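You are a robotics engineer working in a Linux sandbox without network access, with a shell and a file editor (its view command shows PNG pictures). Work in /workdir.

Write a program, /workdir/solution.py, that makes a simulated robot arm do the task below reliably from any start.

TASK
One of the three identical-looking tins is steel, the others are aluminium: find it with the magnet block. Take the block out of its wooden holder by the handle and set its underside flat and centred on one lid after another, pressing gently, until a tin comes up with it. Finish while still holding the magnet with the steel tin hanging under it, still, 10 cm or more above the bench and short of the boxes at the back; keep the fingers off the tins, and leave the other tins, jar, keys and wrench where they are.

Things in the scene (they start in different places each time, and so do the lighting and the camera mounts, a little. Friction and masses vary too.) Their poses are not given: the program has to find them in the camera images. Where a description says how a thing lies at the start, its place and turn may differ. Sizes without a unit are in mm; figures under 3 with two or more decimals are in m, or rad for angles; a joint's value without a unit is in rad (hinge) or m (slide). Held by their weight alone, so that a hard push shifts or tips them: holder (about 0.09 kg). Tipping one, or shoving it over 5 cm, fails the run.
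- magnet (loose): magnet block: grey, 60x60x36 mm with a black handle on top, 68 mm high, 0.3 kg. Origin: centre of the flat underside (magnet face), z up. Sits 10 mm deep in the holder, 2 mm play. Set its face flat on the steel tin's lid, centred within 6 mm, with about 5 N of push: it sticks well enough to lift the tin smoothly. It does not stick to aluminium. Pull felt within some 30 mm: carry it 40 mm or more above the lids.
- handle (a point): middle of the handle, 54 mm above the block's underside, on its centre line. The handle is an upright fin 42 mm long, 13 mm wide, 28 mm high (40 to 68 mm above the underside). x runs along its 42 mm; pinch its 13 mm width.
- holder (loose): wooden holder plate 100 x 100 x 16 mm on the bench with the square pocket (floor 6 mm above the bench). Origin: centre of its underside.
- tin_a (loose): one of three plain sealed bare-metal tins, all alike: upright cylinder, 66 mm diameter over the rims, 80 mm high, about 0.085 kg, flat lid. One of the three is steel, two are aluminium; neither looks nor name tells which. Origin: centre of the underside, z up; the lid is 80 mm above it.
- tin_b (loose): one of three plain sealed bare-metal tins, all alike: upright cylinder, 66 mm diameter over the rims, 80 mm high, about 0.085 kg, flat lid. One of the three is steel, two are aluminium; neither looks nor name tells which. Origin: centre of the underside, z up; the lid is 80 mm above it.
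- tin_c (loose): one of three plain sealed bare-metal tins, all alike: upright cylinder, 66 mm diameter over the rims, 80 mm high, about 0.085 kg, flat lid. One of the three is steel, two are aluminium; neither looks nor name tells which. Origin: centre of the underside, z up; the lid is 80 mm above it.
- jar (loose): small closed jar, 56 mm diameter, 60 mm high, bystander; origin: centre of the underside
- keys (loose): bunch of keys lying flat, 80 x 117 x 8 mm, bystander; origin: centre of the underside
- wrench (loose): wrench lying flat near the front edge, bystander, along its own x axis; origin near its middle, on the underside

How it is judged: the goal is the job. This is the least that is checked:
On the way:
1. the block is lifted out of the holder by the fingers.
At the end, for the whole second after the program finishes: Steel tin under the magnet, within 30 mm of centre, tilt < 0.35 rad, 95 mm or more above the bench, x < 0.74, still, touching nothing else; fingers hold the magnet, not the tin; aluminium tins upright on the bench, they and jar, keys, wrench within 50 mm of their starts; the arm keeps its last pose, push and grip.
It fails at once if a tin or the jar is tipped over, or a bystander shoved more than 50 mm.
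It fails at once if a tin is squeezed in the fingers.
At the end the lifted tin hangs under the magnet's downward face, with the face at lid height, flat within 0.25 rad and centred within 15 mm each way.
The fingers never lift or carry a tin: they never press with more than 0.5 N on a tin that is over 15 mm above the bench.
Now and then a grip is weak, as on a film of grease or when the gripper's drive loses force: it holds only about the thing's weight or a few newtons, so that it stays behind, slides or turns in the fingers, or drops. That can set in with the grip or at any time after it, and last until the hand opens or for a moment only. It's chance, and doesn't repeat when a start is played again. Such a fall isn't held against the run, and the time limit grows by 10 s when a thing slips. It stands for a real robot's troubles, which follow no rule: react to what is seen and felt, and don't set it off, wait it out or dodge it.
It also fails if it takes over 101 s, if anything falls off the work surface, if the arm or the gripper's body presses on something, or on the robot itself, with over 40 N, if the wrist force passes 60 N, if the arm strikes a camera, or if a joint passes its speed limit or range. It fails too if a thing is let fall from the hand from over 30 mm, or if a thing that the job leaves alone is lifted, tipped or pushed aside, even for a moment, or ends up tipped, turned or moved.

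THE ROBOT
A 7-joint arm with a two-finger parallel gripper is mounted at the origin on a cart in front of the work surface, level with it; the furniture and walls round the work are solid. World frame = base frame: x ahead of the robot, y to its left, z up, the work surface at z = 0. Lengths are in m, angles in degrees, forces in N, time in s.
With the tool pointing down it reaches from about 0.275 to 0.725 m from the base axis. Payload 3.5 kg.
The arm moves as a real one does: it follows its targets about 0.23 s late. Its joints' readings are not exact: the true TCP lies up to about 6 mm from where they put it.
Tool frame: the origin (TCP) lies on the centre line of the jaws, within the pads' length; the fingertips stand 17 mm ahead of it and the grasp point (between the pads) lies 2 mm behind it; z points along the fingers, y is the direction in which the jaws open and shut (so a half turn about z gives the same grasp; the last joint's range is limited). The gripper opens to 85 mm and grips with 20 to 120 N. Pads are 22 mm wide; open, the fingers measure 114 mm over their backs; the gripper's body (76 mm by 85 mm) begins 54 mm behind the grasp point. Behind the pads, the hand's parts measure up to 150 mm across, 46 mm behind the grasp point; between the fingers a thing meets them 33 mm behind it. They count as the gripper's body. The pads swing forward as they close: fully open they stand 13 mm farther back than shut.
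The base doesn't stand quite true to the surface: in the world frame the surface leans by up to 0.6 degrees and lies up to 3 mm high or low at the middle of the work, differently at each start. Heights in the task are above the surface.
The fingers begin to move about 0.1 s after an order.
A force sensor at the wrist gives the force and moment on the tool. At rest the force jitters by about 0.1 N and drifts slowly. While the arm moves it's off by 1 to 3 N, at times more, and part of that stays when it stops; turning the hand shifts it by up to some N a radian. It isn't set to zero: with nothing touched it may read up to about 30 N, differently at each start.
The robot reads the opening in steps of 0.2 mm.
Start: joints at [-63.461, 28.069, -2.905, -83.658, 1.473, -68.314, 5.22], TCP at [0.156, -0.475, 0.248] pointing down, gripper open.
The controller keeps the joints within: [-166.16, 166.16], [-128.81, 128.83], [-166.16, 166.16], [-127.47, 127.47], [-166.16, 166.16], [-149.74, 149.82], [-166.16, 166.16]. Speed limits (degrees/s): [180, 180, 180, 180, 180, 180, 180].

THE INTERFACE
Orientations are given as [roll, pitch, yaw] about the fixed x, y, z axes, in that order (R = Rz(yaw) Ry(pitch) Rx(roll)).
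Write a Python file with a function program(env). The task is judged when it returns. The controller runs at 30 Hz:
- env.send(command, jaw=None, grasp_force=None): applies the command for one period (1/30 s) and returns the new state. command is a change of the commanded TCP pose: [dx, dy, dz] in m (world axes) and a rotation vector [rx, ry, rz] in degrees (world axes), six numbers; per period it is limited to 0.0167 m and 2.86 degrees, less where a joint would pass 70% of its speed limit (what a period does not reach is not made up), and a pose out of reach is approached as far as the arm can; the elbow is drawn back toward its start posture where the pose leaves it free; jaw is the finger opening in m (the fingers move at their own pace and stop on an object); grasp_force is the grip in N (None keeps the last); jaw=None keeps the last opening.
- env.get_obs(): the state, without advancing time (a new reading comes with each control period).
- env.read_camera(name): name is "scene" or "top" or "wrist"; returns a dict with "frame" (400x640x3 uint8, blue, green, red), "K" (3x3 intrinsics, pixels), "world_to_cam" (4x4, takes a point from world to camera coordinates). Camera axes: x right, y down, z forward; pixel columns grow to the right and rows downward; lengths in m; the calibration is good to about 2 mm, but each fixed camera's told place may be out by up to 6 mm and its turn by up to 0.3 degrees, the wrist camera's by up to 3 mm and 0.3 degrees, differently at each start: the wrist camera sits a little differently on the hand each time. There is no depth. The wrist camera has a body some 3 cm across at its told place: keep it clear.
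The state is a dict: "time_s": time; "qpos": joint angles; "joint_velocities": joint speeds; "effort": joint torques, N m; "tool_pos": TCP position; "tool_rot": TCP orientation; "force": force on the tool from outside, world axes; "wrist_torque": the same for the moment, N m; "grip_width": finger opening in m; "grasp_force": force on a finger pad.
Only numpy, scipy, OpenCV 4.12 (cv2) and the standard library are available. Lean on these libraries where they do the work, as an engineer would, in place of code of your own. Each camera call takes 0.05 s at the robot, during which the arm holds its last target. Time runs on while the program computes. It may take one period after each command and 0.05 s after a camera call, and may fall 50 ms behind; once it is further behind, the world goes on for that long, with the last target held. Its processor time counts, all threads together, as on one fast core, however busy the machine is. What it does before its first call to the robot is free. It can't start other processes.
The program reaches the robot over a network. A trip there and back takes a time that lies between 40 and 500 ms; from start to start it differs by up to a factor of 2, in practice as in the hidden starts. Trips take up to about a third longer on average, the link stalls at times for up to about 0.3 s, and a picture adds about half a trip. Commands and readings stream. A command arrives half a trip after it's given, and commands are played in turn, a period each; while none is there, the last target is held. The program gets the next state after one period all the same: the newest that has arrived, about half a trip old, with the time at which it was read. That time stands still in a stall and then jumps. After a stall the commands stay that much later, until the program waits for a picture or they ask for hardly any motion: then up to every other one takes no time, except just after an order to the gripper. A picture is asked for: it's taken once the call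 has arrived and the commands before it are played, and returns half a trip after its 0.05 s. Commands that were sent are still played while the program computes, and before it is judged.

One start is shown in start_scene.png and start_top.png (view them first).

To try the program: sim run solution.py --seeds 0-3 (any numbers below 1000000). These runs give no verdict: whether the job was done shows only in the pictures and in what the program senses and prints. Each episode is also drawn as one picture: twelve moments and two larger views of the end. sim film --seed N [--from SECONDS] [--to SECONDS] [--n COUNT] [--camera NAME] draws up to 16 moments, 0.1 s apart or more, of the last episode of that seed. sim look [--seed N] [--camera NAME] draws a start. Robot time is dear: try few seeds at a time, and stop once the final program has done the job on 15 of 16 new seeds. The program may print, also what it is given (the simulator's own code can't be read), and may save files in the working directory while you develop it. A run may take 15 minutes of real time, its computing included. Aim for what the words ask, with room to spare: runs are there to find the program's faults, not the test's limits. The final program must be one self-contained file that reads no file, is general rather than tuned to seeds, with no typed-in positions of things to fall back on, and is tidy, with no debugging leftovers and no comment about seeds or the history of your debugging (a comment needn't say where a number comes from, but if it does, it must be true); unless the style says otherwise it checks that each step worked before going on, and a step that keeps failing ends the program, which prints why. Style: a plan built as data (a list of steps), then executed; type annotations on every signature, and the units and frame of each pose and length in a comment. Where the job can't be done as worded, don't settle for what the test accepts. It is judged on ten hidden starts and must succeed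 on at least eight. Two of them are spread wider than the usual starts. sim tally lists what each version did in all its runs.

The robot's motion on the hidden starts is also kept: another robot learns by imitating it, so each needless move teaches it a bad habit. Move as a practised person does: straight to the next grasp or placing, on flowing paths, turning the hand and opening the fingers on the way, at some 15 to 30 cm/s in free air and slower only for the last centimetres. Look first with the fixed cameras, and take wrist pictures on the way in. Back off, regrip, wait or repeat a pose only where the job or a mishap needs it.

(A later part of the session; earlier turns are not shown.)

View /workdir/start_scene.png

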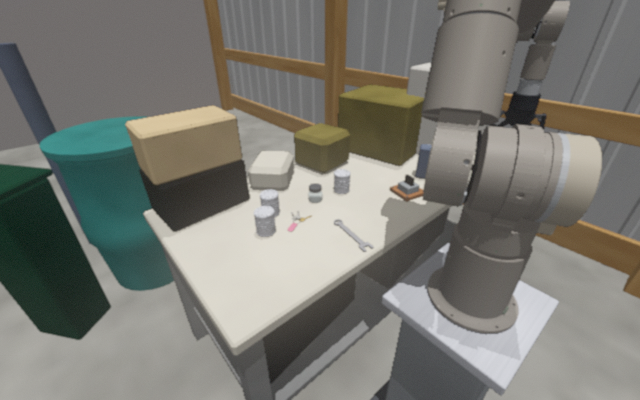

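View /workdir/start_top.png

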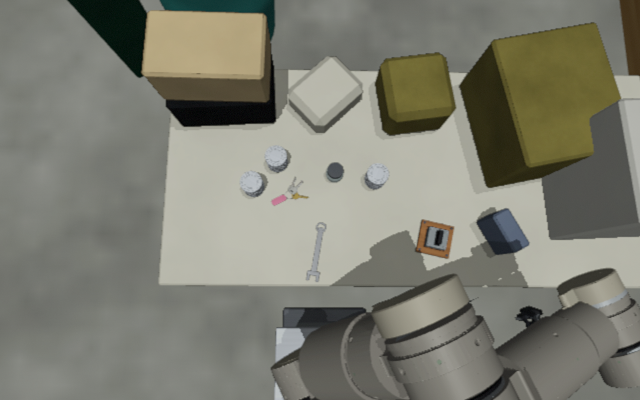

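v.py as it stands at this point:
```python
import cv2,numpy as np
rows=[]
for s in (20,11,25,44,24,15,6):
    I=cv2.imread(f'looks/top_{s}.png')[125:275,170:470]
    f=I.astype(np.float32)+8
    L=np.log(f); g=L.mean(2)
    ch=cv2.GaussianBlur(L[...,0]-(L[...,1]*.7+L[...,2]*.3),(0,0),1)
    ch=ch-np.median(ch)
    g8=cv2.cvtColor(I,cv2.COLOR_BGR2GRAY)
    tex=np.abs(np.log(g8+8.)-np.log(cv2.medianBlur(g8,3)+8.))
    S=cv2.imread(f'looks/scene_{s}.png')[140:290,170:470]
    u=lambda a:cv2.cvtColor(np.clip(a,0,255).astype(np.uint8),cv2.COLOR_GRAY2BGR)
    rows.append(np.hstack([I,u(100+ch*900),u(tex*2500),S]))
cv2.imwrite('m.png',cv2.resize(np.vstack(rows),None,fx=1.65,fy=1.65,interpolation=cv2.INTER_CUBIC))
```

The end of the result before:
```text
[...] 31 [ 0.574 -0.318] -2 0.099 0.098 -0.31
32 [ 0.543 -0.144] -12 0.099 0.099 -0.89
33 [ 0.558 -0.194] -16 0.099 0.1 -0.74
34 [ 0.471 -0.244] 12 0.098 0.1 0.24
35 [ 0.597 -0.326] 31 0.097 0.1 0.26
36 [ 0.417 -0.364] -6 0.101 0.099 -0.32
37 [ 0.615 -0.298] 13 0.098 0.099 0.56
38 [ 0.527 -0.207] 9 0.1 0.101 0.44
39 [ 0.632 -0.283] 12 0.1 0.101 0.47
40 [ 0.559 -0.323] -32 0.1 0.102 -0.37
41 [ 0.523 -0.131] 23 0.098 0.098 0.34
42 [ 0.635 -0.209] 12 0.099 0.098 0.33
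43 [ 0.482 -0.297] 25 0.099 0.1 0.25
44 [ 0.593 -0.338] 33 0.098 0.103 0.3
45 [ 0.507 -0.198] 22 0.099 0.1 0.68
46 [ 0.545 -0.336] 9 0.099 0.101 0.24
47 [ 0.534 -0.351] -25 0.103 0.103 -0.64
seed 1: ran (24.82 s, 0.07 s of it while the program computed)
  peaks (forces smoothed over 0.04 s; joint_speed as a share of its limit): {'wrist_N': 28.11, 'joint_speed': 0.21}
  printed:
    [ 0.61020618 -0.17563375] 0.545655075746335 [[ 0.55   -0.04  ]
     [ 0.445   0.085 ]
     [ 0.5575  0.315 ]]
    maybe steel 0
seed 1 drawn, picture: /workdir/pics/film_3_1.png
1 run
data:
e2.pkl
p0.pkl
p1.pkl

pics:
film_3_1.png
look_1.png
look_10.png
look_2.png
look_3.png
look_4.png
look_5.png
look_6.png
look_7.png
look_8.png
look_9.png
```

```bash
cd /workdir; cat > v.py <<'E'
import pickle,cv2,numpy as np
np.set_printoptions(precision=2,suppress=True,linewidth=200)
log,pics=pickle.load(open('data/e2.pkl','rb'))
for i,(tag,p,o) in enumerate(log):
    if i%4==0 or tag[:4] in('hold',) and i%2==0 or (tag=='close' and i%2==0): print(i,tag,round(o['time_s'],2),p*1000,(o['tool_pos']-p)*1000,o['tool_rot'],o['force'],o['wrist_torque'],round(o['grip_width']*1000,1),round(o['grasp_force'],1))
I=[]
for tag,n,c,o,p in pics[1:]:
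    f=c['frame'].copy();cv2.putText(f,tag,(5,20),0,.7,(0,0,255),2);I.append(f);print(tag,o['time_s'],np.linalg.inv(c['world_to_cam'])[:3,3]*1000,o['tool_pos']*1000)
while len(I)%3:I.append(I[0]*0)
cv2.imwrite('m.png',np.vstack([np.hstack(I[i:i+3]) for i in range(0,len(I),3)]))
E
python3 v.py
```

View /workdir/m.png

```text
0 approach 0.42 [ 157.13 -473.84  244.11] [-0.18 -0.13  0.09] [-179.97    0.46  -71.73] [  2.8  -16.87  -7.78] [ 0.04 -0.01  0.03] 85.3 0.0
4 approach 0.53 [ 160.28 -471.77  243.39] [-3.31 -2.2   0.81] [-179.97    0.46  -71.73] [  2.58 -16.88  -7.75] [ 0.03 -0.    0.03] 85.3 0.0
8 approach 0.67 [ 167.35 -467.12  241.77] [-10.37  -6.84   2.42] [-179.97    0.46  -71.73] [  2.64 -16.97  -7.7 ] [ 0.04 -0.02  0.04] 85.3 0.0
12 approach 0.79 [ 177.98 -460.12  239.32] [-21.01 -13.84   4.87] [-179.97    0.46  -71.73] [  2.67 -16.94  -7.74] [ 0.04 -0.    0.04] 85.3 0.0
16 approach 0.92 [ 191.84 -451.    236.14] [-34.87 -22.96   8.05] [-179.97    0.46  -71.73] [  2.7  -17.11  -7.69] [ 0.03 -0.01  0.03] 74.4 0.0
20 approach 1.04 [ 208.56 -439.99  232.3 ] [-49.85 -33.96  13.04] [-179.94    0.24  -71.38] [  2.58 -17.72  -7.11] [-0.   -0.01  0.04] 56.6 0.0
24 approach 1.23 [ 227.81 -427.32  227.87] [-61.32 -41.11  17.48] [-179.98    0.04  -69.49] [  2.26 -17.    -7.45] [0.03 0.02 0.01] 50.0 0.0
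28 approach 1.35 [ 249.24 -413.22  222.95] [-73.08 -48.92  20.6 ] [-179.97    0.    -67.32] [  2.68 -17.08  -7.37] [0.03 0.01 0.01] 50.0 0.0
32 approach 1.44 [ 272.49 -397.92  217.61] [-87.6  -58.51  24.1 ] [-179.96   -0.02  -65.34] [  3.76 -16.53  -8.07] [0.03 0.03 0.01] 50.0 0.0
36 approach 1.62 [ 297.22 -381.64  211.92] [-90.7  -60.67  24.95] [-179.95   -0.05  -60.44] [  2.78 -16.07  -8.02] [ 0.03  0.03 -0.01] 50.0 0.0
40 approach 1.73 [ 323.08 -364.62  205.98] [-101.47  -67.85   27.46] [-179.95   -0.07  -57.02] [  3.18 -16.01  -7.93] [ 0.04  0.04 -0.02] 50.0 0.0
44 approach 1.89 [ 349.72 -347.08  199.86] [-103.42  -69.25   27.92] [-179.93   -0.09  -51.42] [  3.34 -16.11  -6.92] [ 0.03  0.05 -0.05] 50.0 0.0
48 approach 2.02 [ 376.81 -329.26  193.63] [-109.15  -73.09   29.29] [-179.93   -0.12  -46.57] [  3.51 -15.67  -7.98] [ 0.04  0.06 -0.07] 50.0 0.0
52 approach 2.13 [ 403.97 -311.37  187.39] [-115.1   -77.13   31.15] [-179.92   -0.19  -41.76] [  3.   -14.34  -8.05] [ 0.04  0.06 -0.08] 50.0 0.0
56 approach 2.27 [ 430.88 -293.67  181.21] [-114.79  -77.44   32.35] [-179.96   -0.36  -35.62] [  4.95 -14.67  -6.94] [ 0.03  0.07 -0.1 ] 50.0 0.0
60 approach 2.42 [ 457.18 -276.36  175.17] [-111.53  -75.18   31.48] [-179.96   -0.37  -28.88] [  4.33 -15.08  -7.45] [ 0.02  0.08 -0.12] 50.0 0.0
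64 approach 2.55 [ 482.51 -259.68  169.34] [-113.11  -74.2    30.46] [-179.93   -0.18  -23.14] [  4.1  -13.57  -8.38] [ 0.03  0.1  -0.11] 50.0 0.0
68 approach 2.66 [ 506.55 -243.86  163.82] [-115.19  -75.67   30.97] [-179.94   -0.21  -18.14] [  4.57 -13.67  -6.65] [ 0.01  0.08 -0.15] 50.0 0.0
72 approach 2.82 [ 528.93 -229.13  158.68] [-105.58  -69.47   28.75] [-179.95   -0.25  -10.87] [  3.65 -13.38  -6.81] [ 0.01  0.12 -0.16] 50.0 0.0
76 approach 2.96 [ 549.31 -215.71  153.99] [-96.84 -65.16  26.72] [-179.98   -0.38   -4.53] [  3.42 -13.13  -7.52] [-0.01  0.09 -0.17] 50.0 0.0
80 approach 3.04 [ 567.34 -203.85  149.85] [-99.06 -66.49  26.87] [-179.95   -0.33   -0.9 ] [  4.02 -13.04  -8.06] [-0.03  0.1  -0.17] 50.0 0.0
84 approach 3.15 [ 582.67 -193.76  146.33] [-94.31 -63.37  25.54] [-179.94   -0.33    3.66] [  4.35 -12.07  -7.21] [-0.03  0.11 -0.18] 50.0 0.0
88 approach 3.35 [ 594.96 -185.67  143.5 ] [-72.04 -48.63  20.32] [-179.95   -0.35   11.51] [  3.17 -12.23  -7.98] [-0.04  0.1  -0.2 ] 50.0 0.0
92 approach 3.49 [ 603.85 -179.81  141.46] [-59.02 -39.85  17.12] [-179.95   -0.37   16.5 ] [  3.7  -11.62  -8.41] [-0.03  0.12 -0.21] 50.0 0.0
96 approach 3.61 [ 609.01 -176.42  140.28] [-48.08 -32.42  14.36] [-179.94   -0.38   20.17] [  3.68 -10.95  -8.5 ] [-0.06  0.11 -0.19] 50.0 0.0
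100 approach 4.24 [ 610.21 -175.63  140.  ] [-1.74 -0.89  4.25] [-179.99   -0.51   30.94] [  3.2  -10.19  -7.81] [-0.05  0.1  -0.17] 50.0 0.0
104 approach 4.4 [ 610.21 -175.63  140.  ] [-1.16 -1.74  4.42] [179.91  -0.43  31.14] [  2.65 -10.61  -7.57] [-0.09  0.14 -0.18] 50.0 0.0
108 approach 4.54 [ 610.21 -175.63  140.  ] [-0.85 -1.64  4.43] [179.9   -0.43  31.21] [  2.71 -10.7   -7.8 ] [-0.08  0.13 -0.18] 50.0 0.0
112 approach 4.67 [ 610.21 -175.63  140.  ] [-0.83 -1.29  4.28] [179.94  -0.45  31.21] [  2.7  -10.71  -7.77] [-0.07  0.11 -0.18] 50.0 0.0
116 approach 4.81 [ 610.21 -175.63  140.  ] [-0.78 -1.22  4.23] [179.95  -0.46  31.2 ] [  2.71 -10.57  -7.7 ] [-0.08  0.12 -0.17] 50.0 0.0
120 approach 4.92 [ 610.21 -175.63  140.  ] [-0.76 -1.11  4.16] [179.96  -0.46  31.2 ] [  2.81 -10.57  -7.76] [-0.08  0.11 -0.18] 50.0 0.0
124 down 5.5 [ 610.21 -175.63  135.79] [-0.73 -0.96  8.3 ] [179.97  -0.46  31.21] [  2.77 -10.72  -7.61] [-0.08  0.11 -0.18] 50.0 0.0
128 down 5.62 [ 610.21 -175.63  124.93] [-0.73 -0.96 19.19] [179.97  -0.46  31.21] [  2.73 -10.58  -7.58] [-0.08  0.12 -0.19] 50.0 0.0
132 down 5.76 [ 610.21 -175.63  110.09] [-0.75 -1.03 34.06] [179.97  -0.47  31.2 ] [  2.65 -10.56  -7.63] [-0.08  0.13 -0.18] 50.0 0.0
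136 down 5.9 [ 610.21 -175.63   93.91] [-1.18 -1.05 49.49] [-180.     -0.41   31.2 ] [  2.39 -10.41  -7.26] [-0.08  0.15 -0.17] 50.0 0.0
140 down 6.04 [ 610.21 -175.63   79.07] [ 0.54 -1.46 59.07] [179.85  -0.59  31.17] [  3.3 -10.9  -6.8] [-0.07  0.08 -0.18] 50.0 0.0
144 down 6.17 [ 610.21 -175.63   68.21] [ 0.2  -1.29 59.25] [179.9   -0.54  31.18] [  2.98 -10.78  -7.3 ] [-0.08  0.12 -0.19] 50.0 0.0
148 down 6.31 [ 610.21 -175.63   64.  ] [-0.53 -0.93 47.52] [179.99  -0.46  31.2 ] [  2.98 -10.61  -7.69] [-0.07  0.14 -0.18] 50.0 0.0
152 down 6.42 [ 610.21 -175.63   64.  ] [-0.84 -0.85 34.34] [-179.97   -0.43   31.2 ] [  3.36 -10.05  -7.57] [-0.08  0.13 -0.19] 50.0 0.0
156 down 6.57 [ 610.21 -175.63   64.  ] [-0.71 -0.89 20.62] [-180.     -0.45   31.21] [  2.82 -10.23  -7.67] [-0.08  0.12 -0.19] 50.0 0.0
160 down 6.7 [ 610.21 -175.63   64.  ] [-1.   -0.81 10.46] [-179.97   -0.42   31.21] [  2.33 -11.24  -7.66] [-0.07  0.1  -0.18] 50.0 0.0
164 down 6.83 [ 610.21 -175.63   64.  ] [-1.12 -0.84  5.97] [-179.98   -0.42   31.21] [  2.92 -10.42  -8.03] [-0.08  0.12 -0.18] 50.0 0.0
168 close 7.48 [ 610.21 -175.63   64.  ] [-0.66 -1.    4.13] [179.96  -0.48  31.21] [  2.8 -10.6  -7.5] [-0.07  0.12 -0.17] 50.0 0.0
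170 close 7.55 [ 610.21 -175.63   64.  ] [-0.64 -0.99  4.13] [179.96  -0.48  31.21] [  2.82 -10.65  -7.52] [-0.09  0.13 -0.19] 50.0 0.0
172 close 7.62 [ 610.21 -175.63   64.  ] [-0.62 -0.98  4.13] [179.96  -0.48  31.21] [  2.71 -10.5   -7.58] [-0.08  0.13 -0.17] 50.0 0.0
174 close 7.67 [ 610.21 -175.63   64.  ] [-0.61 -1.    4.14] [179.96  -0.48  31.21] [  2.82 -10.7   -7.51] [-0.09  0.12 -0.17] 50.0 0.0
176 close 7.73 [ 610.21 -175.63   64.  ] [-0.61 -1.02  4.14] [179.95  -0.48  31.2 ] [  2.83 -10.55  -7.43] [-0.09  0.11 -0.19] 50.0 0.0
178 close 7.8 [ 610.21 -175.63   64.  ] [-0.6  -1.03  4.15] [179.95  -0.48  31.2 ] [  2.78 -10.64  -7.29] [-0.08  0.13 -0.19] 50.0 0.0
180 close 7.85 [ 610.21 -175.63   64.  ] [-0.59 -1.04  4.16] [179.95  -0.49  31.2 ] [  2.79 -10.62  -7.67] [-0.08  0.12 -0.19] 45.3 0.0
182 close 7.96 [ 610.21 -175.63   64.  ] [-0.3  -1.53  4.51] [179.89  -0.51  31.18] [  3.49 -11.79  -6.5 ] [-0.31 -0.01 -0.2 ] 29.2 0.6
184 close 8.03 [ 610.21 -175.63   64.  ] [-0.34 -1.43  4.4 ] [179.9   -0.51  31.18] [  3.27 -11.44  -6.58] [-0.28  0.   -0.19] 19.3 0.6
186 close 8.09 [ 610.21 -175.63   64.  ] [-0.02 -1.25  4.66] [179.88  -0.55  31.19] [  4.68 -11.28  -9.11] [-0.18 -0.13 -0.19] 11.8 59.4
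188 close 8.15 [ 610.21 -175.63   64.  ] [-0.14 -0.9   4.5 ] [179.92  -0.53  31.21] [  3.18 -10.8   -8.33] [-0.1   0.14 -0.18] 11.8 59.6
190 close 8.19 [ 610.21 -175.63   64.  ] [-0.15 -0.88  4.49] [179.92  -0.53  31.21] [  3.62 -10.14  -3.39] [-0.02 -0.01 -0.19] 11.8 60.2
192 close 8.22 [ 610.21 -175.63   64.  ] [-0.15 -0.88  4.49] [179.92  -0.53  31.21] [ 3.56 -9.91 -2.89] [ 0.03  0.   -0.18] 11.8 60.4
194 close 8.28 [ 610.21 -175.63   64.  ] [-0.15 -0.88  4.49] [179.92  -0.53  31.21] [  3.88 -10.09  -2.9 ] [ 0.01 -0.06 -0.18] 11.8 60.4
196 close 8.4 [ 610.21 -175.63   64.  ] [-0.15 -0.89  4.49] [179.92  -0.53  31.21] [ 4.35 -9.88 -2.08] [ 0.05 -0.13 -0.2 ] 11.8 60.5
198 close 8.47 [ 610.21 -175.63   64.  ] [-0.15 -0.89  4.49] [179.92  -0.53  31.21] [ 4.26 -9.9  -1.98] [ 0.06 -0.14 -0.19] 11.8 60.5
200 close 8.55 [ 610.21 -175.63   64.  ] [-0.15 -0.88  4.49] [179.92  -0.53  31.21] [ 4.25 -9.78 -1.92] [ 0.05 -0.15 -0.17] 11.8 60.6
202 close 8.6 [ 610.21 -175.63   64.  ] [-0.14 -0.88  4.49] [179.92  -0.53  31.22] [ 4.15 -9.76 -2.02] [ 0.06 -0.13 -0.18] 11.8 60.6
204 close 8.67 [ 610.21 -175.63   64.  ] [-0.14 -0.88  4.49] [179.92  -0.53  31.22] [ 4.1  -9.78 -1.91] [ 0.06 -0.14 -0.19] 11.8 60.6
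206 close 8.73 [ 610.21 -175.63   64.  ] [-0.14 -0.88  4.49] [179.92  -0.53  31.22] [ 4.25 -9.84 -1.99] [ 0.05 -0.12 -0.19] 11.8 60.6
208 close 8.82 [ 610.21 -175.63   64.  ] [-0.14 -0.89  4.49] [179.92  -0.53  31.22] [ 4.14 -9.92 -1.91] [ 0.05 -0.14 -0.18] 11.8 60.6
210 close 8.86 [ 610.21 -175.63   64.  ] [-0.14 -0.88  4.49] [179.92  -0.53  31.22] [ 4.11 -9.92 -2.02] [ 0.03 -0.13 -0.18] 11.8 60.6
212 lift 9.48 [ 610.21 -175.63   64.38] [-0.13 -0.88  4.12] [179.92  -0.53  31.22] [ 4.14 -9.76 -1.61] [ 0.04 -0.12 -0.2 ] 11.8 60.6
216 lift 9.61 [ 610.21 -175.63   72.6 ] [-0.13 -0.88 -4.1 ] [179.92  -0.53  31.22] [ 4.15 -9.87 -1.74] [ 0.03 -0.13 -0.19] 11.8 60.6
220 lift 9.75 [ 610.21 -175.63   89.26] [ -0.13  -0.88 -20.76] [179.92  -0.53  31.22] [ 4.18 -9.93 -1.67] [ 0.03 -0.14 -0.19] 11.8 60.6
224 lift 9.89 [ 610.21 -175.63  111.29] [ -0.13  -0.88 -42.8 ] [179.92  -0.53  31.22] [  4.4  -10.    -1.96] [ 0.02 -0.14 -0.18] 11.8 60.6
228 lift 9.99 [ 610.21 -175.63  135.63] [ -0.55  -0.85 -67.12] [179.97  -0.47  31.22] [  4.4  -10.77  -5.31] [-0.17 -0.26 -0.17] 11.8 60.2
232 lift 10.16 [ 610.21 -175.63  159.2 ] [ -3.56  -0.02 -85.31] [-179.65   -0.14   31.2 ] [  2.35 -10.55 -11.48] [-0.08  0.17 -0.17] 11.8 59.4
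236 lift 10.29 [ 610.21 -175.63  178.94] [ -1.62  -1.28 -87.06] [-179.95   -0.33   31.18] [  4.   -11.11 -10.74] [-0.1   0.1  -0.18] 11.8 59.4
240 lift 10.43 [ 610.21 -175.63  191.76] [ -1.09  -1.97 -77.98] [179.89  -0.36  31.16] [  2.88 -10.88 -10.43] [-0.12  0.13 -0.17] 11.8 59.4
244 lift 10.56 [ 610.21 -175.63  195.  ] [ -0.6   -0.82 -58.07] [179.89  -0.4   31.25] [  2.91 -10.9  -11.3 ] [-0.05  0.11 -0.18] 11.8 59.4
248 lift 10.67 [ 610.21 -175.63  195.  ] [ -0.46  -0.98 -39.14] [179.86  -0.42  31.24] [  2.56 -10.6  -10.38] [-0.08  0.14 -0.18] 11.8 59.4
252 lift 10.81 [ 610.21 -175.63  195.  ] [ -0.3   -1.03 -17.36] [179.81  -0.47  31.24] [  2.51 -10.16 -10.4 ] [-0.08  0.12 -0.16] 11.8 59.4
256 lift 10.95 [ 610.21 -175.63  195.  ] [-0.07 -0.87 -2.88] [179.82  -0.53  31.23] [  3.12 -10.19  -9.43] [-0.08  0.11 -0.17] 11.8 59.4
260 lift 11.08 [ 610.21 -175.63  195.  ] [-0.65 -0.94  1.65] [179.92  -0.46  31.22] [  2.69 -10.47 -10.04] [-0.1   0.13 -0.19] 11.8 59.4
264 lift 11.15 [ 610.21 -175.63  195.  ] [-1.01 -1.03  2.26] [179.97  -0.41  31.22] [  2.98 -10.74 -10.85] [-0.11  0.15 -0.18] 11.8 59.4
268 go0 11.86 [ 605.11 -168.51  195.  ] [ 4.38 -8.23  4.28] [179.97  -0.49  31.19] [  2.86 -10.65 -10.68] [-0.08  0.13 -0.2 ] 11.8 59.4
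272 go0 11.97 [ 592.06 -150.26  195.  ] [ 17.44 -26.44   4.34] [179.96  -0.48  31.2 ] [  2.85 -10.78 -10.74] [-0.09  0.13 -0.19] 11.8 59.4
276 go0 12.08 [ 574.41 -125.57  195.  ] [ 35.11 -51.09   4.35] [179.96  -0.48  31.2 ] [  3.01 -10.87 -10.75] [-0.08  0.13 -0.19] 11.8 59.4
280 go0 12.25 [555.49 -99.12 195.  ] [ 52.56 -75.59   4.36] [179.93  -0.5   31.14] [  3.47 -11.33 -10.47] [-0.19  0.06 -0.2 ] 11.8 59.4
284 go0 12.35 [538.68 -75.6  195.  ] [ 65.46 -93.21   4.2 ] [179.97  -0.48  31.21] [  3.77 -11.03 -10.72] [-0.1   0.08 -0.18] 11.8 59.4
288 go0 12.53 [527.3  -59.69 195.  ] [ 62.93 -89.2    4.37] [179.93  -0.47  31.19] [  3.21 -11.42 -10.16] [-0.15  0.08 -0.19] 11.8 59.4
292 go0 13.18 [524.95 -55.21 194.88] [ 1.78 -3.99  5.8 ] [179.89  -0.57  31.34] [  2.63 -10.05 -10.28] [-0.05  0.17 -0.19] 11.8 59.4
296 go0 13.32 [535.43 -48.84 192.84] [-10.72  -9.01   6.57] [179.94  -0.49  31.19] [  3.08 -10.27 -10.51] [-0.08  0.15 -0.19] 11.8 59.4
300 go0 13.43 [547.77 -41.36 190.44] [-23.68 -16.09   8.65] [179.96  -0.46  31.16] [  3.02 -10.53 -10.39] [-0.07  0.12 -0.18] 11.8 59.4
304 go0 13.59 [550. -40. 190.] [-26.05 -16.91   9.09] [179.96  -0.46  31.14] [  3.22 -10.92 -10.35] [-0.09  0.11 -0.19] 11.8 59.4
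308 go0 13.7 [550. -40. 190.] [-23.54 -15.42   9.42] [179.91  -0.55  30.99] [  2.37 -11.3  -10.58] [-0.16  0.16 -0.17] 11.8 59.4
312 go0 13.87 [550. -40. 190.] [-10.4   -7.09   6.5 ] [179.96  -0.57  31.15] [  3.7  -10.3  -10.71] [-0.05  0.08 -0.18] 11.8 59.4
316 go0 13.98 [550. -40. 190.] [-4.32 -2.52  4.06] [-179.96   -0.48   31.26] [  3.33  -9.97 -10.51] [-0.03  0.07 -0.18] 11.8 59.4
320 go0 14.12 [550. -40. 190.] [-2.17 -1.71  3.96] [-180.     -0.44   31.2 ] [  3.03 -10.77 -10.58] [-0.09  0.12 -0.17] 11.8 59.4
324 dn0 14.72 [550.   -40.   189.79] [-0.7  -1.09  4.38] [179.94  -0.45  31.21] [  2.81 -10.56 -10.58] [-0.08  0.12 -0.18] 11.8 59.4
328 dn0 14.82 [550.   -40.   185.39] [-0.72 -1.07  8.77] [179.95  -0.45  31.21] [  2.81 -10.63 -10.65] [-0.08  0.14 -0.17] 11.8 59.4
332 dn0 15.01 [550.  -40.  177.1] [-0.73 -1.04 17.06] [179.96  -0.46  31.2 ] [  2.87 -10.57 -10.63] [-0.08  0.12 -0.19] 11.8 59.4
336 dn0 15.14 [550.  -40.  167.3] [-0.75 -1.04 26.82] [179.96  -0.46  31.2 ] [  2.9  -10.53 -10.49] [-0.08  0.13 -0.18] 11.8 59.4
340 dn0 15.29 [550.   -40.   158.41] [ 0.03 -1.05 34.37] [179.92  -0.53  31.2 ] [  2.69 -10.4  -10.39] [-0.08  0.12 -0.18] 11.8 59.4
344 dn0 15.42 [550.   -40.   152.81] [ 0.37 -1.   34.62] [179.9   -0.58  31.2 ] [  3.32 -10.8   -9.79] [-0.08  0.12 -0.19] 11.8 59.4
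348 dn0 15.53 [550. -40. 152.] [-0.49 -0.96 28.09] [179.97  -0.47  31.2 ] [  2.62 -10.3  -10.39] [-0.09  0.13 -0.18] 11.8 59.4
352 dn0 15.64 [550. -40. 152.] [-0.66 -0.95 19.98] [179.98  -0.45  31.21] [  2.64 -10.75 -10.79] [-0.08  0.13 -0.18] 11.8 59.4
356 dn0 15.8 [550. -40. 152.] [-0.8  -0.92 10.43] [180.    -0.43  31.21] [  3.4  -10.4  -10.86] [-0.04  0.04 -0.19] 11.8 59.4
360 dn0 15.91 [550. -40. 152.] [-0.85 -0.92  6.77] [180.    -0.43  31.21] [  3.06 -10.29 -10.75] [-0.05  0.06 -0.18] 11.8 59.4
364 dn0 16.07 [550. -40. 152.] [-0.59 -0.99  5.01] [179.96  -0.48  31.21] [  2.94 -10.62 -10.35] [-0.04  0.08 -0.19] 11.8 59.4
368 creep0 16.21 [550.   -40.   151.83] [-0.54 -1.    4.79] [179.95  -0.49  31.21] [  2.98 -10.65 -10.07] [-0.05  0.06 -0.18] 11.8 59.4
372 creep0 16.32 [550.   -40.   151.17] [-0.68 -1.02  5.21] [179.96  -0.48  31.21] [  3.21 -10.48  -9.87] [-0.06  0.04 -0.17] 11.8 59.4
376 creep0 16.48 [550.  -40.  150.5] [-0.98 -1.03  5.59] [179.98  -0.44  31.2 ] [  3.01 -10.76  -9.85] [-0.07  0.05 -0.19] 11.8 59.4
380 creep0 16.58 [550.   -40.   149.83] [-1.14 -1.03  6.12] [179.99  -0.43  31.2 ] [  3.1  -10.61  -9.97] [-0.04  0.03 -0.18] 11.8 59.4
384 creep0 16.74 [550.   -40.   149.17] [-1.37 -1.03  6.48] [-180.    -0.4   31.2] [  3.03 -10.4   -9.67] [-0.04  0.07 -0.18] 11.8 59.4
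388 creep0 16.85 [550.  -40.  148.5] [-1.32 -1.07  6.74] [180.    -0.41  31.2 ] [  2.79 -10.58  -9.68] [-0.08  0.11 -0.18] 11.8 59.4
392 creep0 17.0 [550.   -40.   147.83] [-1.19 -1.05  6.77] [179.99  -0.42  31.2 ] [  2.79 -10.58  -9.52] [-0.09  0.1  -0.19] 11.8 59.4
396 creep0 17.15 [550.   -40.   147.17] [-1.01 -1.02  6.79] [179.98  -0.44  31.2 ] [  2.95 -10.45  -9.68] [-0.08  0.11 -0.18] 11.8 59.4
400 creep0 17.29 [550.  -40.  146.5] [-0.83 -1.02  6.86] [179.97  -0.45  31.2 ] [  2.86 -10.65  -9.69] [-0.1   0.12 -0.18] 11.8 59.4
404 creep0 17.43 [550.   -40.   145.83] [-0.65 -1.01  6.96] [179.96  -0.47  31.2 ] [  2.82 -10.62  -9.84] [-0.09  0.12 -0.17] 11.8 59.4
408 creep0 17.48 [550.   -40.   145.17] [-0.57 -1.01  7.38] [179.96  -0.48  31.2 ] [  2.93 -10.48  -9.7 ] [-0.09  0.13 -0.18] 11.8 59.4
412 creep0 17.67 [550.  -40.  144.5] [-0.31 -1.    7.28] [179.94  -0.5   31.2 ] [  2.75 -10.52  -9.67] [-0.08  0.12 -0.17] 11.8 59.4
416 creep0 17.82 [550.   -40.   143.83] [-0.09 -1.    7.31] [179.93  -0.53  31.2 ] [  2.76 -10.42  -9.76] [-0.1   0.13 -0.19] 11.8 59.4
420 creep0 17.94 [550.   -40.   143.17] [ 0.1  -1.    7.46] [179.92  -0.54  31.2 ] [  3.03 -10.4   -9.44] [-0.1   0.12 -0.18] 11.8 59.4
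424 creep0 18.07 [550.  -40.  142.5] [-0.4  -1.04  7.18] [179.95  -0.49  31.2 ] [  2.96 -10.4   -9.43] [-0.11  0.12 -0.18] 11.8 59.4
428 creep0 18.18 [550.   -40.   141.83] [-0.54 -1.01  7.22] [179.96  -0.48  31.2 ] [  2.95 -10.62  -9.38] [-0.11  0.13 -0.19] 11.8 59.4
432 creep0 18.36 [550.   -40.   141.17] [-0.64 -1.    6.96] [179.96  -0.47  31.2 ] [  2.93 -10.68  -9.49] [-0.11  0.11 -0.19] 11.8 59.4
436 creep0 18.44 [550.  -40.  140.5] [-0.67 -1.    7.19] [179.96  -0.47  31.2 ] [  2.86 -10.6   -9.28] [-0.12  0.11 -0.18] 11.8 59.4
440 creep0 18.62 [550.   -40.   139.83] [-0.73 -1.    6.9 ] [179.97  -0.46  31.2 ] [  2.86 -10.83  -9.86] [-0.09  0.11 -0.18] 11.8 59.4
444 creep0 18.75 [550.   -40.   139.17] [-0.78 -0.98  6.9 ] [179.97  -0.46  31.2 ] [  3.03 -10.82 -10.05] [-0.09  0.12 -0.18] 11.8 59.4
448 creep0 18.88 [550.  -40.  138.5] [-0.81 -0.97  6.9 ] [179.98  -0.45  31.2 ] [  2.89 -10.79 -10.48] [-0.09  0.12 -0.2 ] 11.8 59.4
452 creep0 18.96 [550.   -40.   137.83] [-0.81 -0.97  7.16] [179.98  -0.46  31.2 ] [  3.13 -10.87 -10.69] [-0.08  0.13 -0.19] 11.8 59.4
456 creep0 19.12 [550.   -40.   137.17] [-0.8  -0.97  7.01] [179.97  -0.46  31.2 ] [  2.76 -10.98 -11.22] [-0.07  0.13 -0.18] 11.8 59.3
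460 creep0 19.29 [550.  -40.  136.5] [-0.77 -1.    6.87] [179.97  -0.46  31.2 ] [  3.14 -10.73 -11.35] [-0.08  0.15 -0.18] 11.8 59.3
464 creep0 19.42 [550.   -40.   135.83] [-0.72 -1.02  7.03] [179.97  -0.46  31.21] [  2.16 -10.51  -8.27] [ 0.02  0.25 -0.19] 11.8 59.8
468 hold0 19.52 [550.  -40.  135.5] [-0.47 -1.17  7.31] [179.93  -0.49  31.2 ] [  1.51 -10.33  -3.34] [ 0.08  0.39 -0.17] 11.8 60.3
470 hold0 19.58 [550.  -40.  135.5] [-0.33 -1.22  7.28] [179.91  -0.51  31.2 ] [ 0.97 -9.88 -0.08] [ 0.12  0.5  -0.19] 11.8 60.8
472 hold0 19.68 [550.  -40.  135.5] [-0.12 -1.3   7.25] [179.88  -0.53  31.19] [-0.12 -9.41  4.57] [ 0.19  0.68 -0.21] 11.8 61.6
474 hold0 19.75 [550.  -40.  135.5] [ 0.04 -1.37  7.23] [179.86  -0.55  31.19] [-0.37 -9.27  7.16] [ 0.22  0.77 -0.21] 11.8 61.9
476 hold0 19.82 [550.  -40.  135.5] [ 0.19 -1.42  7.2 ] [179.84  -0.57  31.19] [-0.79 -8.93  9.91] [ 0.28  0.89 -0.22] 11.8 62.3
478 hold0 19.85 [550.  -40.  135.5] [ 0.26 -1.45  7.19] [179.83  -0.58  31.19] [-1.1  -8.79 11.33] [ 0.29  0.93 -0.22] 11.8 62.6
480 hold0 19.95 [550.  -40.  135.5] [ 0.47 -1.54  7.16] [179.8   -0.6   31.19] [-1.75 -8.35 15.2 ] [ 0.34  1.08 -0.23] 11.8 63.1
482 hold0 20.02 [550.  -40.  135.5] [ 0.57 -1.57  7.15] [179.79  -0.62  31.19] [-2.01 -8.2  16.71] [ 0.38  1.15 -0.22] 11.8 63.3
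484 hold0 20.08 [550.  -40.  135.5] [ 0.61 -1.6   7.15] [179.78  -0.62  31.19] [-2.22 -8.14 17.61] [ 0.39  1.18 -0.22] 11.8 63.5
486 hold0 20.14 [550.  -40.  135.5] [ 0.63 -1.6   7.14] [179.78  -0.62  31.19] [-2.35 -8.12 18.08] [ 0.39  1.2  -0.21] 11.8 63.5
488 hold0 20.22 [550.  -40.  135.5] [ 0.63 -1.6   7.14] [179.77  -0.63  31.19] [-2.34 -7.88 18.53] [ 0.41  1.21 -0.23] 11.8 63.6
490 hold0 20.28 [550.  -40.  135.5] [ 0.62 -1.6   7.14] [179.77  -0.63  31.19] [-2.4  -7.95 18.73] [ 0.4   1.22 -0.22] 11.8 63.7
492 hold0 20.31 [550.  -40.  135.5] [ 0.63 -1.6   7.14] [179.77  -0.63  31.19] [-2.32 -7.93 18.78] [ 0.41  1.21 -0.22] 11.8 63.7
494 hold0 20.38 [550.  -40.  135.5] [ 0.62 -1.6   7.14] [179.77  -0.63  31.19] [-2.31 -8.06 19.06] [ 0.41  1.2  -0.22] 11.8 63.7
496 hold0 20.49 [550.  -40.  135.5] [ 0.61 -1.6   7.13] [179.77  -0.63  31.19] [-2.12 -7.84 19.24] [ 0.41  1.17 -0.22] 11.8 63.7
500 up0 21.08 [550.   -40.   139.24] [ 0.59 -1.59  3.38] [179.76  -0.63  31.19] [-1.72 -7.78 19.86] [ 0.43  1.05 -0.22] 11.8 63.8
504 up0 21.24 [550.   -40.   148.67] [ 0.59 -1.59 -6.05] [179.76  -0.63  31.19] [-1.51 -7.89 19.98] [ 0.42  1.08 -0.22] 11.8 63.8
508 up0 21.36 [550.   -40.   161.12] [  0.59  -1.59 -18.49] [179.76  -0.63  31.19] [-1.64 -7.78 19.77] [ 0.42  1.05 -0.24] 11.8 63.8
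512 up0 21.48 [550.  -40.  173.9] [  0.56  -1.59 -31.27] [179.77  -0.63  31.2 ] [-0.21 -7.99 18.3 ] [ 0.38  0.76 -0.23] 11.8 63.6
516 up0 21.62 [550.   -40.   184.33] [ -2.35  -1.33 -41.1 ] [-179.94   -0.23   31.21] [  1.89 -10.87 -12.66] [-0.08  0.22 -0.18] 11.8 59.2
520 up0 21.77 [550.   -40.   189.75] [ -2.23  -1.41 -35.64] [-179.96   -0.25   31.21] [  3.26 -11.11 -11.33] [-0.14  0.1  -0.18] 11.8 59.2
524 up0 21.89 [550. -40. 190.] [ -1.06  -0.15 -24.59] [-179.97   -0.45   31.23] [  2.47 -10.88 -11.54] [-0.03  0.12 -0.18] 11.8 59.2
528 up0 22.04 [550. -40. 190.] [ -0.75  -0.49 -11.26] [180.    -0.5   31.21] [  3.22 -10.74 -11.33] [-0.08  0.14 -0.18] 11.8 59.2
532 up0 22.13 [550. -40. 190.] [-0.51 -0.8  -4.4 ] [179.96  -0.53  31.2 ] [  3.15 -10.43 -11.46] [-0.07  0.13 -0.2 ] 11.8 59.2
536 up0 22.29 [550. -40. 190.] [-0.53 -0.92  1.92] [179.95  -0.52  31.2 ] [  3.14 -10.62 -11.05] [-0.08  0.12 -0.18] 11.8 59.2
540 up0 22.43 [550. -40. 190.] [-0.96 -0.96  3.08] [180.    -0.44  31.2 ] [  2.95 -10.63 -11.49] [-0.09  0.13 -0.17] 11.8 59.2
above0 4.2083 [ 659.2  -141.29  273.45] [ 607.9  -176.94  144.32]
above1 5.3667 [ 665.14 -134.84  272.13] [ 609.48 -176.61  144.1 ]
at 7.4083 [ 665.01 -134.84  196.27] [ 609.49 -176.61   68.14]
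closed 9.45 [ 665.55 -134.74  196.59] [ 610.07 -176.51   68.49]
lifted 11.7333 [ 665.18 -134.95  326.87] [ 609.35 -177.2   199.23]
back0 13.1417 [593.84 -32.56 329.27] [527.56 -59.94 201.  ]
over0 14.65 [604.97   0.54 322.28] [549.3  -41.11 194.19]
on0 20.975 [605.72   0.33 270.84] [550.59 -41.59 142.63]
up0 22.925 [604.88   0.74 321.97] [549.22 -41.01 194.06]
up0 23.4 [-121.14  630.93  613.08] [549.25 -41.01 194.14]
```

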